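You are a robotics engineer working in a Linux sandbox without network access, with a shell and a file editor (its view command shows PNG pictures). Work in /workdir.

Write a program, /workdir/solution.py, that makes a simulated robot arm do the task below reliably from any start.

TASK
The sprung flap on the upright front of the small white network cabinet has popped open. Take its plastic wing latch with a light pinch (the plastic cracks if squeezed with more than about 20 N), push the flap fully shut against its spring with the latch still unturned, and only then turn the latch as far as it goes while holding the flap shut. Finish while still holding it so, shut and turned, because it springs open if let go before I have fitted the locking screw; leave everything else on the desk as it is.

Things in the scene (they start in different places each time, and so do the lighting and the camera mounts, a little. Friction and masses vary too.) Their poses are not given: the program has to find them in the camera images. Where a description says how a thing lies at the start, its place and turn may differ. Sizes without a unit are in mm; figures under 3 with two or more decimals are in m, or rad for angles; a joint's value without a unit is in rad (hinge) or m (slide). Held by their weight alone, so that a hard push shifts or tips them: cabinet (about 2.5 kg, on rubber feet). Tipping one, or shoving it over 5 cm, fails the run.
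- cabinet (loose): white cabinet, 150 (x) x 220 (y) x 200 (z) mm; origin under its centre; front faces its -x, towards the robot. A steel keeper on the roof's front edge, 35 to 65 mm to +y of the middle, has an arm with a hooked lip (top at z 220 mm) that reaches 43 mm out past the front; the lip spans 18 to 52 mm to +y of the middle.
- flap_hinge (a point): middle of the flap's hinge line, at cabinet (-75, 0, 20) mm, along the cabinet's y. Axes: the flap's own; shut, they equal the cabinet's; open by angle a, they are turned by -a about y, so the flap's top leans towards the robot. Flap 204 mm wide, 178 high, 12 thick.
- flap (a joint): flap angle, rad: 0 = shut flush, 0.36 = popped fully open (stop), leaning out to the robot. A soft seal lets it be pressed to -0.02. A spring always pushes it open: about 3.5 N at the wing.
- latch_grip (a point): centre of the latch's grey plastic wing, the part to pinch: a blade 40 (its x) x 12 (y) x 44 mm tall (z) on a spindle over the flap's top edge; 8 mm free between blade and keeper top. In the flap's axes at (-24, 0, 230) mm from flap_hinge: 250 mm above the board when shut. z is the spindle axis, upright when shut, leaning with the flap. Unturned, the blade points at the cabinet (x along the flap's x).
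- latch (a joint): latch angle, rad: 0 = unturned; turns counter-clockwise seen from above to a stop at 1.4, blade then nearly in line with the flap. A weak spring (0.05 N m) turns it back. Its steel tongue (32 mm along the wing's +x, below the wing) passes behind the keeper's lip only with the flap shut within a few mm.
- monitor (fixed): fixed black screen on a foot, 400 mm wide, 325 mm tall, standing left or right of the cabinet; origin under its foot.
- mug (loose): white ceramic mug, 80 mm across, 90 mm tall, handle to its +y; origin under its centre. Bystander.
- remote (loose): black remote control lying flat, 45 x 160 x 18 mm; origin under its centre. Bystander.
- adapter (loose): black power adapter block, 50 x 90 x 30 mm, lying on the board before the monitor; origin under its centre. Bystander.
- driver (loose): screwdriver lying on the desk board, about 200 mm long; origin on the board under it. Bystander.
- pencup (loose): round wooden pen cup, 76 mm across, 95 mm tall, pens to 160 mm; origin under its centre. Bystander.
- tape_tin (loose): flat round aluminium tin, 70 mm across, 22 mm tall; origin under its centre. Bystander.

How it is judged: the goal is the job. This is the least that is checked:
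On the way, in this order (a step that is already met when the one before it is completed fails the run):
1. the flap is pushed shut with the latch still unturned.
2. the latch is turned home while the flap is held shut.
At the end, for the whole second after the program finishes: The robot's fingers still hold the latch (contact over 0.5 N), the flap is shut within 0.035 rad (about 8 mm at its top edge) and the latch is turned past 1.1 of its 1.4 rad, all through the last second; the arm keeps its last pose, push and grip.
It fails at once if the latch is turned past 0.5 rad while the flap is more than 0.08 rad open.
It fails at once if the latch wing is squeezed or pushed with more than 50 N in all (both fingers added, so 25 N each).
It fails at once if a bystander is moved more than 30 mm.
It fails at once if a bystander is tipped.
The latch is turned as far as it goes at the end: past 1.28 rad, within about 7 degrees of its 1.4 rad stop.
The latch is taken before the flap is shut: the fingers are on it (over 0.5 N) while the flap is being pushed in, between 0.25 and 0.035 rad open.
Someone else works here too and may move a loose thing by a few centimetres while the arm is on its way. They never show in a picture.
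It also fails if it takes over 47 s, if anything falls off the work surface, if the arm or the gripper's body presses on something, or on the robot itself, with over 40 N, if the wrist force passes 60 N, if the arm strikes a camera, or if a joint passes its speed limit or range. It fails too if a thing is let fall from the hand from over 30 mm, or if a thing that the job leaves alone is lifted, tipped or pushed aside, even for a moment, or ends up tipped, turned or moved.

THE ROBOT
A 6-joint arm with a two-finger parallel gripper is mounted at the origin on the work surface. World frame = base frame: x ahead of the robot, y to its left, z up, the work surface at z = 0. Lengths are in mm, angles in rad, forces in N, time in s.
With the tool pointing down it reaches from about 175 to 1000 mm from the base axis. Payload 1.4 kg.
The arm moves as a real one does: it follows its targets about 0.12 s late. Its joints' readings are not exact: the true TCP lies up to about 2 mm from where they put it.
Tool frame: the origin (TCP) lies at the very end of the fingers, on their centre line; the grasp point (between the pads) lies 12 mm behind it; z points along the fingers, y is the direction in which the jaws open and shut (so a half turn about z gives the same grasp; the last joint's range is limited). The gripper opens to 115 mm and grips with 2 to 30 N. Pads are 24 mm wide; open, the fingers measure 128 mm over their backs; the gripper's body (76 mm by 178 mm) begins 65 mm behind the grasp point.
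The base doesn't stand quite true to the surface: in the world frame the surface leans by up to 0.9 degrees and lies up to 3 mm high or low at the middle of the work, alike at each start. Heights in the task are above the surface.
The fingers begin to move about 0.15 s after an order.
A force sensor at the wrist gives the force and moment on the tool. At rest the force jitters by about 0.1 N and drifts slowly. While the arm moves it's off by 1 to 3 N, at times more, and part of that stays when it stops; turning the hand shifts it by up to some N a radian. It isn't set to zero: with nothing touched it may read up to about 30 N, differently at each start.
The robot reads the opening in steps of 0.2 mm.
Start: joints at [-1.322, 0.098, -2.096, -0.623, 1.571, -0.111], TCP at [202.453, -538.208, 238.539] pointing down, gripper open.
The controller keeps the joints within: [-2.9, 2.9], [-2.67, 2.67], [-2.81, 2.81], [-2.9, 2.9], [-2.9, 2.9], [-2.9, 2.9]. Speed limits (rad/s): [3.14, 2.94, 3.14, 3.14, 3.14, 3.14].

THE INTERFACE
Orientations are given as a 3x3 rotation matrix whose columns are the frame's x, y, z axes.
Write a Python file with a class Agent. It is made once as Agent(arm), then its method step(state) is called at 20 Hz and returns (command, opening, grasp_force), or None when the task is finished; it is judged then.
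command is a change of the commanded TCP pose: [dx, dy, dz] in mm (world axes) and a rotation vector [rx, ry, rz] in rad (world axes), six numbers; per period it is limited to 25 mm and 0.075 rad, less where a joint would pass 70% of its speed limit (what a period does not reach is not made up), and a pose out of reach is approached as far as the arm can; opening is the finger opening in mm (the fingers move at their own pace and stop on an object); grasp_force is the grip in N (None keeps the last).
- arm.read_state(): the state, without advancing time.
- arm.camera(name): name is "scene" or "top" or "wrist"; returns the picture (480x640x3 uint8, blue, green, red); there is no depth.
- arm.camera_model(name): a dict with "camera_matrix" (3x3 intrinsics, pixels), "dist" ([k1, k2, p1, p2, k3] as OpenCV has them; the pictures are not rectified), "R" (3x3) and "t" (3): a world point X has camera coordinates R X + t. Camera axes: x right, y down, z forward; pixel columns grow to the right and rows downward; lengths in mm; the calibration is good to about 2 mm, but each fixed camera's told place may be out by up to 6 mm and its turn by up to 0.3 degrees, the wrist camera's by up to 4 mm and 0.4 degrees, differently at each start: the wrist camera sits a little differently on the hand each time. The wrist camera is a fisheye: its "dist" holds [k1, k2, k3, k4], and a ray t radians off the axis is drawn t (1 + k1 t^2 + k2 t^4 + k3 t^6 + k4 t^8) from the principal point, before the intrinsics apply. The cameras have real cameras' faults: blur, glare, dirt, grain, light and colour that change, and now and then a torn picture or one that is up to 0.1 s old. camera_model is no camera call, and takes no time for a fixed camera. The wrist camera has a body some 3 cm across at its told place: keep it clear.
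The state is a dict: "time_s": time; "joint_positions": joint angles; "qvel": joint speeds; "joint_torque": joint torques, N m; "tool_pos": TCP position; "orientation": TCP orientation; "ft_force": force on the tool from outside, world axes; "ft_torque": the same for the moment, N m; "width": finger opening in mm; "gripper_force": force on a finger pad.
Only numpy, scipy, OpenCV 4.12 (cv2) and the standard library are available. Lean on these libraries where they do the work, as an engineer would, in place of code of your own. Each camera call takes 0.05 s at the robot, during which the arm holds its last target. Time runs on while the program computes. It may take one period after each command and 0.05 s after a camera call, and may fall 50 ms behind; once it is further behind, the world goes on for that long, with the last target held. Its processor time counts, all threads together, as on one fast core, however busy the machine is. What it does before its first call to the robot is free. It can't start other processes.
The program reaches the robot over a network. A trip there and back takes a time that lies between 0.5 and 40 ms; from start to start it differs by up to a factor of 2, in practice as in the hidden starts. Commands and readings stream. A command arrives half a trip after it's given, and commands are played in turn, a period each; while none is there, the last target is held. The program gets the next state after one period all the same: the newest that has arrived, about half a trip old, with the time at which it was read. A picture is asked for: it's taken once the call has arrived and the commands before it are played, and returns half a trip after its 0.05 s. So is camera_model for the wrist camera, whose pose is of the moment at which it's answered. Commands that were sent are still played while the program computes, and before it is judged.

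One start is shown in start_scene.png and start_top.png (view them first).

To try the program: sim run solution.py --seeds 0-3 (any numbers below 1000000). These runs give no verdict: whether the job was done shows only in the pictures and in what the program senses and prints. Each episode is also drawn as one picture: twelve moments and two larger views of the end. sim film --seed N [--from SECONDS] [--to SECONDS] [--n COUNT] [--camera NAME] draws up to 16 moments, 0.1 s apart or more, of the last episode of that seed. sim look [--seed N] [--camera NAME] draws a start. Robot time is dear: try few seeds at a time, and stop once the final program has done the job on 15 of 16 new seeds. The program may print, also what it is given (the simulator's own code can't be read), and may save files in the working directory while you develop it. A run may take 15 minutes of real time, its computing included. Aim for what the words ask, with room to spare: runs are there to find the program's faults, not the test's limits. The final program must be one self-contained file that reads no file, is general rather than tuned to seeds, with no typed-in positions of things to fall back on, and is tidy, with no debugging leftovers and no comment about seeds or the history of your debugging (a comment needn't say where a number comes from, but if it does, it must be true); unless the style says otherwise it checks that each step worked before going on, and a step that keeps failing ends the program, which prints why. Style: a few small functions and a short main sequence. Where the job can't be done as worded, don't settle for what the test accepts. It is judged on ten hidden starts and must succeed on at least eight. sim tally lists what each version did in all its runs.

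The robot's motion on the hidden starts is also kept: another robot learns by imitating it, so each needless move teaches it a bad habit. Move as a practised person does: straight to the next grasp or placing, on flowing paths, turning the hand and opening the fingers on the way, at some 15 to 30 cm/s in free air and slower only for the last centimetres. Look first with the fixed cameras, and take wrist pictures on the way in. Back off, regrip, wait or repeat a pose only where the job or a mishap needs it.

View /workdir/start_scene.png

View /workdir/start_top.png

```bash
cd /workdir; ls -la; sim --help; which python python3; python3 -V; nproc; python3 -c "import cv2,scipy;print(cv2.__version__,scipy.__version__)"
```

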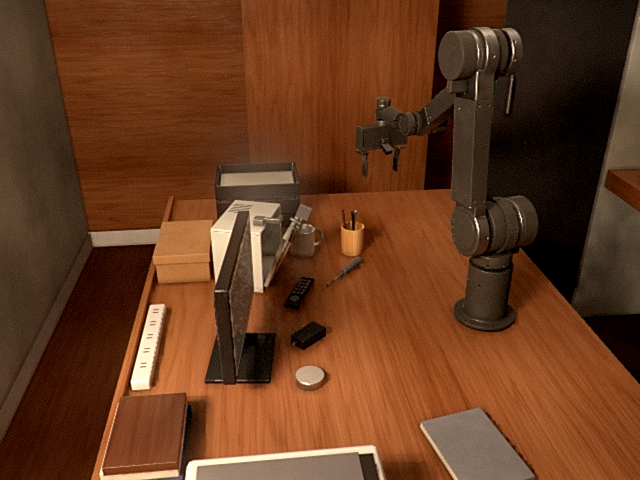

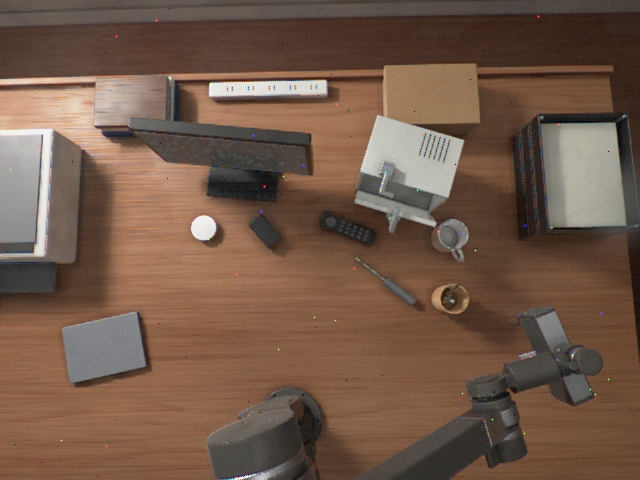

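```text
total 944
drwxr-xr-x  3 agent agent   4096 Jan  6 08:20 .
drwxr-xr-x 23 root  root    4096 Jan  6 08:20 ..
drwxr-xr-x  2 agent agent   4096 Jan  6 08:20 pics
-rw-r--r--  1 agent agent 519331 Jan  1  1970 start_scene.png
-rw-r--r--  1 agent agent 433832 Jan  1  1970 start_top.png
usage: sim [-h] {run,look,film,tally} ...

positional arguments:
  {run,look,film,tally}

options:
  -h, --help            show this help message and exit
/bin/python
/bin/python3
Python 3.13.15
4
4.12.0 1.16.1
```

```bash
cd /workdir; sim run --help; sim look --help; sim film --help; for s in 1 2 3 4 5 6; do sim look --seed $s --camera top; done; sim look --seed 1 --camera wrist; ls pics
```

```text
usage: sim run [-h] [--seeds SEEDS] [--film] program

positional arguments:
  program

options:
  -h, --help     show this help message and exit
  --seeds SEEDS
  --film
usage: sim look [-h] [--seed SEED] [--camera CAMERA]

options:
  -h, --help       show this help message and exit
  --seed SEED
  --camera CAMERA
usage: sim film [-h] [--seed SEED] [--from START] [--to STOP] [--n N]
                [--camera CAMERA]

options:
  -h, --help       show this help message and exit
  --seed SEED
  --from START
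  --to STOP
  --n N
  --camera CAMERA
picture: /workdir/pics/look_1.png
picture: /workdir/pics/look_2.png
picture: /workdir/pics/look_3.png
picture: /workdir/pics/look_4.png
picture: /workdir/pics/look_5.png
picture: /workdir/pics/look_6.png
picture: /workdir/pics/look_7.png
look_1.png
look_2.png
look_3.png
look_4.png
look_5.png
look_6.png
look_7.png
```

```bash
cd /workdir; python3 -c "
import cv2,numpy as np
im=[cv2.imread(f'pics/look_{i}.png') for i in range(1,8)]
print([i.shape for i in im])
cv2.imwrite('m.png',np.vstack([np.hstack(im[0:3]),np.hstack(im[3:6])]))"
```

View /workdir/m.png

View /workdir/pics/look_7.png

```text
[(480, 640, 3), (480, 640, 3), (480, 640, 3), (480, 640, 3), (480, 640, 3), (480, 640, 3), (480, 640, 3)]
```

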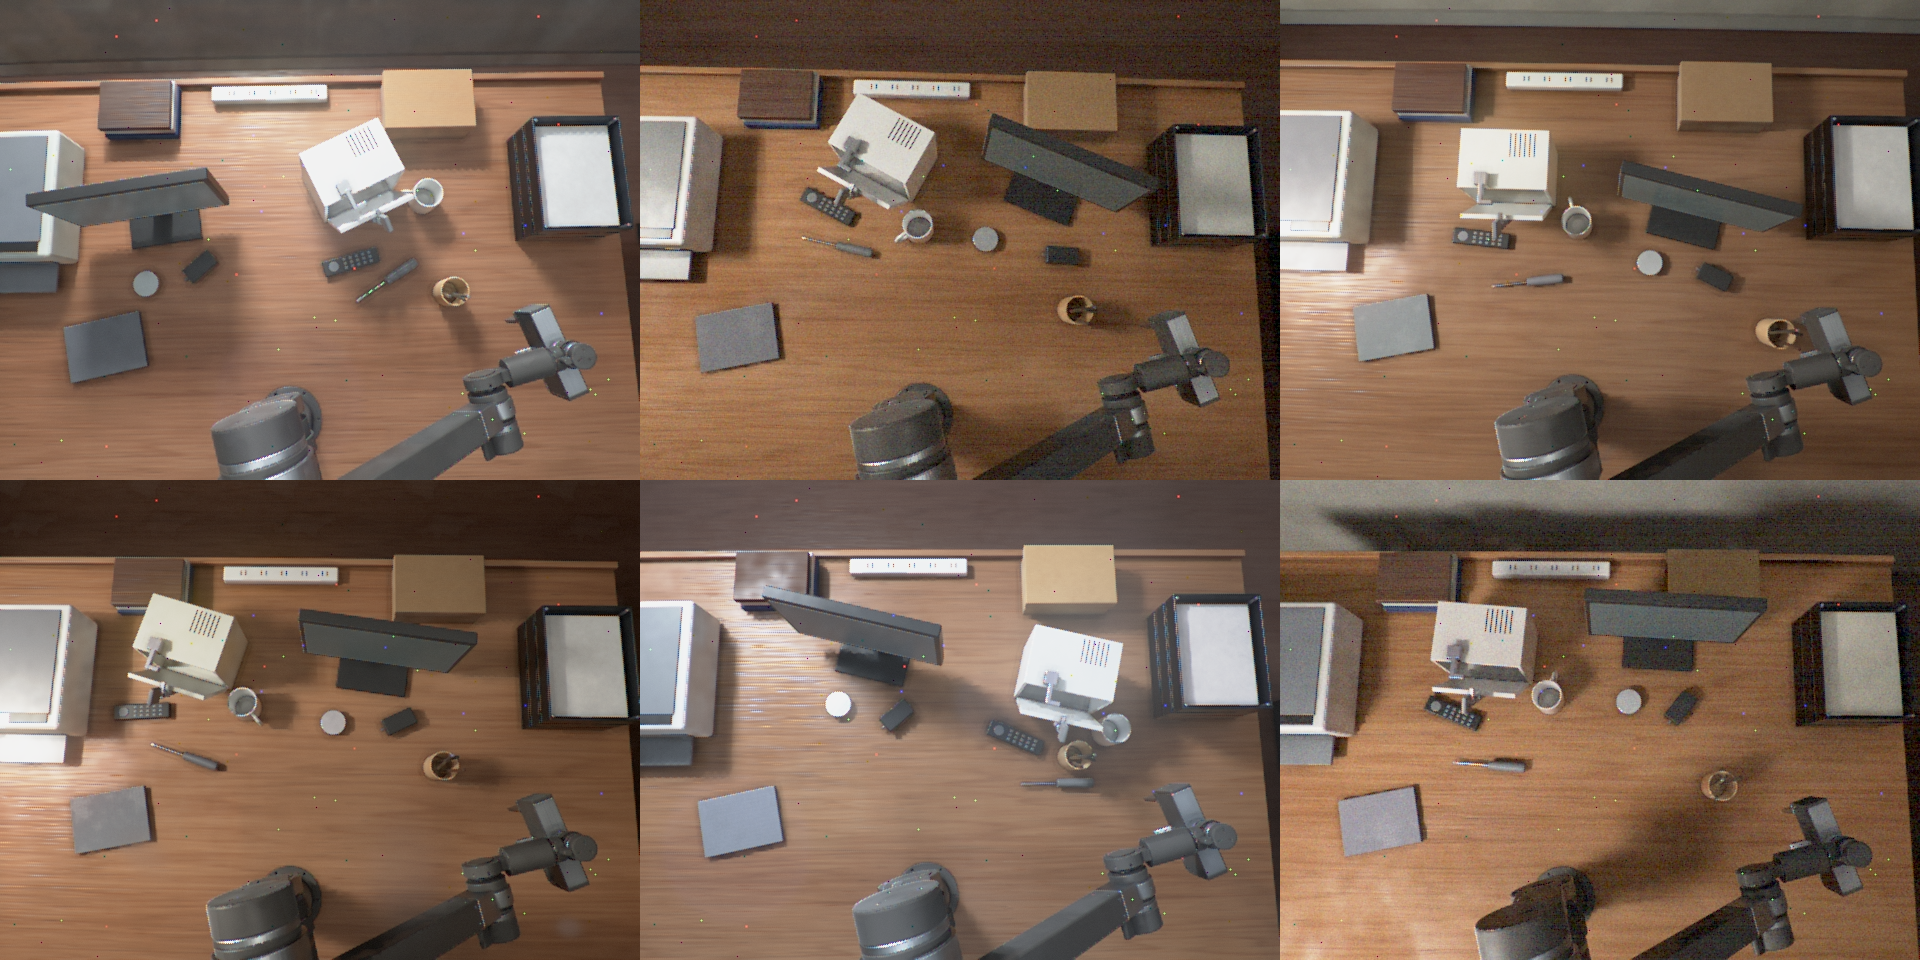

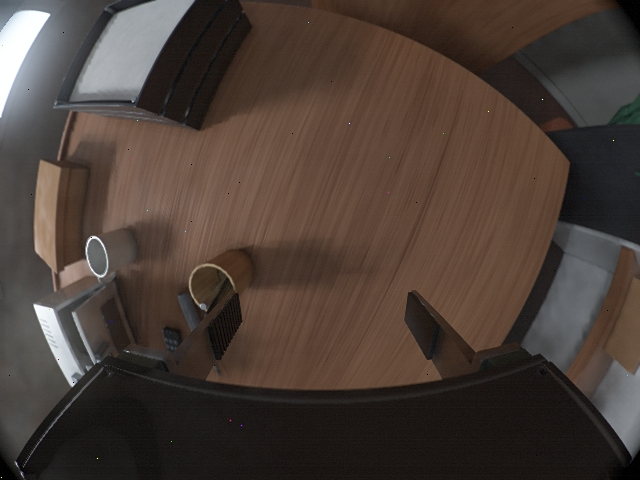

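```bash
cd /workdir; mkdir -p data; cat > grab.py <<'E'
import numpy as np, pickle, os, time
class Agent:
    def __init__(s, arm): s.arm=arm
    def step(s, st):
        a=s.arm; d={'st':st}
        for n in ('top','scene','wrist'):
            d[n]=[a.camera(n) for _ in range(2)]; d[n+'_m']=a.camera_model(n)
        k=len([f for f in os.listdir('/workdir/data') if f.startswith('g')])
        pickle.dump(d,open('/workdir/data/g%d_%d.pk'%(k,os.getpid()),'wb'))
        np.set_printoptions(precision=4,suppress=True)
        print(k,st,[d[n+'_m'] for n in ('top','scene','wrist')])
        return None
E
time sim run grab.py --seeds 0-1; ls data
```

```text
seed 0: ran (1.75 s, 0.14 s of it while the program computed)
  peaks (forces smoothed over 0.04 s; joint_speed as a share of its limit): {'wrist_N': 0.02, 'joint_speed': 0.0}
  printed:
    1 {'time_s': 0.0, 'joint_positions': array([-1.3224,  0.0979, -2.0971, -0.6224,  1.5708, -0.1114]), 'qvel': array([ 0.0007, -0.0005, -0.0011, -0.0011, -0.0012,  0.0002]), 'joint_torque': array([  0.2129, -20.9937,  14.1204,  -2.285 ,   0.0127,   0.0025]), 'tool_pos': array([ 202.2499, -537.4625,  237.6987]), 'orientation': array([[ 0.3521, -0.936 , -0.0004],
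           [-0.936 , -0.3521,  0.0018],
           [-0.0018, -0.0002, -1.    ]]), 'ft_force': array([  9.6134,  18.7938, -31.4998]), 'ft_torque': array([ 0.6119, -0.0154,  0.1786]), 'gripper_force': 0.0, 'width': 115.17300000000002} [{'camera_matrix': array([[463.7067,   0.    , 321.42  ],
           [  0.    , 463.8733, 239.5933],
           [  0.    ,   0.    ,   1.    ]]), 'dist': array([ 0.0087, -0.0566, -0.0003,  0.0001,  0.0376]), 'R': array([[-0.0073, -1.    ,  0.0048],
           [-0.9906,  0.0066, -0.1363],
           [ 0.1363, -0.0057, -0.9907]]), 't': array([ -97.1755,  478.6251, 1227.0522])}, {'camera_matrix': array([[608.8   ,   0.    , 326.9667],
           [  0.    , 608.8   , 256.0333],
           [  0.    ,   0.    ,   1.    ]]), 'dist': array([-0.0193,  0.    ,  0.    ,  0.    ,  0.    ]), 'R': array([[-0.9936,  0.111 ,  0.0188],
           [ 0.0385,  0.4927, -0.8694],
           [-0.1057, -0.8631, -0.4938]]), 't': array([ 446.4067,  143.2528, 1755.5375])}, {'camera_matrix': array([[247.696,   0.   , 322.44 ],
           [  0.   , 247.84 , 260.308],
           [  0.   ,   0.   ,   1.   ]]), 'dist': array([-0.0238,  0.0027, -0.0012, -0.0003]), 'R': array([[-0.936 , -0.3521,  0.0005],
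           [-0.3382,  0.8993,  0.2773],
           [-0.0981,  0.2594, -0.9608]]), 't': array([  3.7337, 515.5945, 551.9363])}]
seed 1: ran (1.82 s, 0.21 s of it while the program computed)
  peaks (forces smoothed over 0.04 s; joint_speed as a share of its limit): {'wrist_N': 0.02, 'joint_speed': 0.0}
  printed:
    0 {'time_s': 0.0, 'joint_positions': array([-1.3224,  0.0979, -2.0972, -0.6224,  1.5708, -0.1114]), 'qvel': array([-0.0002,  0.0002, -0.0009, -0.0006,  0.0014,  0.0014]), 'joint_torque': array([  0.2141, -21.0011,  14.1232,  -2.2841,   0.0189,   0.0055]), 'tool_pos': array([ 202.2582, -537.4506,  237.6797]), 'orientation': array([[ 0.3521, -0.936 , -0.0005],
           [-0.936 , -0.3521,  0.0018],
           [-0.0018, -0.0002, -1.    ]]), 'ft_force': array([  2.8862, -17.6908,  -8.1165]), 'ft_torque': array([0.0547, 0.0027, 0.0292]), 'gripper_force': 0.0, 'width': 115.17300000000002} [{'camera_matrix': array([[463.7067,   0.    , 321.42  ],
           [  0.    , 463.8733, 239.5933],
           [  0.    ,   0.    ,   1.    ]]), 'dist': array([ 0.0087, -0.0566, -0.0003,  0.0001,  0.0376]), 'R': array([[-0.02  , -0.9998, -0.0008],
           [-0.9892,  0.0199, -0.145 ],
           [ 0.145 , -0.0021, -0.9894]]), 't': array([ -75.7868,  476.4139, 1246.6678])}, {'camera_matrix': array([[608.8   ,   0.    , 326.9667],
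           [  0.    , 608.8   , 256.0333],
           [  0.    ,   0.    ,   1.    ]]), 'dist': array([-0.0193,  0.    ,  0.    ,  0.    ,  0.    ]), 'R': array([[-0.9936,  0.1121,  0.0161],
           [ 0.0405,  0.4847, -0.8737],
           [-0.1057, -0.8675, -0.4861]]), 't': array([ 452.8707,  134.2287, 1716.983 ])}, {'camera_matrix': array([[247.696,   0.   , 322.44 ],
           [  0.   , 247.84 , 260.308],
           [  0.   ,   0.   ,   1.   ]]), 'dist': array([-0.0238,  0.0027, -0.0012, -0.0003]), 'R': array([[-0.936 , -0.3521,  0.0005],
           [-0.3382,  0.8993,  0.2773],
           [-0.0981,  0.2594, -0.9608]]), 't': array([  3.7338, 515.5933, 551.9398])}]
2 run
g0_1336.pk
g1_1335.pk

real	0m32.579s
user	0m0.031s
sys	0m0.019s
```

```bash
cd /workdir; sed -i 's/print(k,st.*/print(k)/' grab.py; time sim run grab.py --seeds 2-13 | grep -v peaks | tr '\n' ' '; ls data pics; python3 -c "
import pickle,glob,numpy as np,cv2
np.set_printoptions(precision=3,suppress=True)
ims=[];sc=[]
for f in sorted(glob.glob('data/g*')):
    d=pickle.load(open(f,'rb'));st=d['st'];m=d['wrist_m'];R=st['orientation']
    print(f,R.T@(-m['R'].T@m['t']-st['tool_pos']),(m['R']@R).ravel(), -d['top_m']['R'].T@d['top_m']['t'],-d['scene_m']['R'].T@d['scene_m']['t'])
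    ims.append(d['top'][0][50:290,80:560]);sc.append(d['scene'][0][130:370,100:400])
cv2.imwrite('m.png',np.vstack([np.hstack(ims[i:i+4]) for i in (0,4,8)]))
cv2.imwrite('m2.png',np.vstack([np.hstack(sc[i:i+4]) for i in (0,4,8)]))
"
```

View /workdir/m.png

View /workdir/m2.png

```text
seed 2: ran (1.74 s, 0.13 s of it while the program computed)   printed:     4 seed 3: ran (1.82 s, 0.22 s of it while the program computed)   printed:     3 seed 4: ran (1.79 s, 0.18 s of it while the program computed)   printed:     2 seed 5: ran (1.61 s)   printed:     5 seed 6: ran (1.7 s, 0.09 s of it while the program computed)   printed:     6 seed 7: ran (1.72 s, 0.12 s of it while the program computed)   printed:     7 seed 8: ran (1.61 s)   printed:     8 seed 9: ran (1.79 s, 0.18 s of it while the program computed)   printed:     9 seed 10: ran (1.61 s)   printed:     10 seed 11: ran (1.62 s)   printed:     12 seed 12: ran (1.62 s)   printed:     11 seed 13: ran (1.61 s)   printed:     13 12 run data:
g0_1336.pk
g10_3579.pk
g11_4488.pk
g12_4485.pk
g13_4492.pk
g1_1335.pk
g2_1965.pk
g3_1963.pk
g4_1964.pk
g5_1968.pk
g6_3181.pk
g7_3199.pk
g8_3229.pk
g9_3235.pk

pics:
look_1.png
look_2.png
look_3.png
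look_4.png
look_5.png
look_6.png
look_7.png
data/g0_1336.pk [  73.925   -3.886 -149.74 ] [ 0.     1.    -0.001 -0.961 -0.    -0.276 -0.276  0.001  0.961] [ 288.993  -82.651 1302.515] [ 626.035 1373.613  944.673]
data/g10_3579.pk [  73.923   -3.884 -149.755] [ 0.     1.    -0.001 -0.961 -0.    -0.276 -0.276  0.001  0.961] [ 325.917  -92.34  1312.398] [ 626.66  1399.997  967.082]
data/g11_4488.pk [  73.924   -3.875 -149.745] [ 0.     1.    -0.001 -0.961 -0.    -0.276 -0.276  0.001  0.961] [ 308.501  -76.055 1295.452] [ 630.143 1400.906  978.613]
data/g12_4485.pk [  73.929   -3.873 -149.749] [ 0.     1.    -0.001 -0.961 -0.    -0.276 -0.276  0.001  0.961] [ 296.077  -90.764 1313.011] [ 618.25  1411.513  968.065]
data/g13_4492.pk [  73.921   -3.881 -149.736] [ 0.     1.    -0.001 -0.961 -0.    -0.276 -0.276  0.001  0.961] [ 323.356  -85.492 1308.763] [ 647.73  1396.224  972.128]
data/g1_1335.pk [  73.92    -3.894 -149.716] [ 0.     1.    -0.001 -0.961 -0.    -0.276 -0.276  0.001  0.961] [ 306.254  -93.284 1281.284] [ 623.687 1395.136  983.016]
data/g2_1965.pk [  73.926   -3.882 -149.744] [ 0.     1.    -0.001 -0.961 -0.    -0.276 -0.276  0.001  0.961] [ 290.089  -95.744 1305.929] [ 639.635 1410.897  969.469]
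data/g3_1963.pk [  73.926   -3.879 -149.744] [ 0.     1.    -0.001 -0.961 -0.    -0.276 -0.276  0.001  0.961] [ 313.523  -82.477 1308.45 ] [ 642.068 1385.815  969.872]
data/g4_1964.pk [  73.918   -3.874 -149.741] [ 0.     1.    -0.001 -0.961 -0.    -0.276 -0.276  0.001  0.961] [ 300.483  -65.681 1307.643] [ 642.829 1401.252  968.544]
data/g5_1968.pk [  73.921   -3.878 -149.726] [ 0.     1.    -0.001 -0.961 -0.    -0.276 -0.276  0.001  0.961] [ 298.842  -70.834 1293.428] [ 629.855 1382.891  968.852]
data/g6_3181.pk [  73.927   -3.9   -149.727] [ 0.     1.    -0.001 -0.961 -0.    -0.276 -0.276  0.001  0.961] [ 326.035  -96.825 1295.595] [ 625.263 1389.316  975.555]
data/g7_3199.pk [  73.926   -3.892 -149.74 ] [ 0.     1.    -0.001 -0.961 -0.    -0.276 -0.276  0.001  0.961] [ 285.604  -92.124 1286.597] [ 617.484 1377.844  944.099]
data/g8_3229.pk [  73.932   -3.885 -149.761] [ 0.     1.    -0.001 -0.961 -0.    -0.276 -0.276  0.001  0.961] [ 320.896  -74.2   1297.996] [ 656.535 1394.241  943.274]
data/g9_3235.pk [  73.919   -3.874 -149.72 ] [ 0.     1.    -0.001 -0.961 -0.    -0.276 -0.276  0.001  0.961] [ 299.413  -83.334 1307.088] [ 630.915 1402.087  955.628]

real	0m57.891s
user	0m0.045s
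sys	0m0.010s
```

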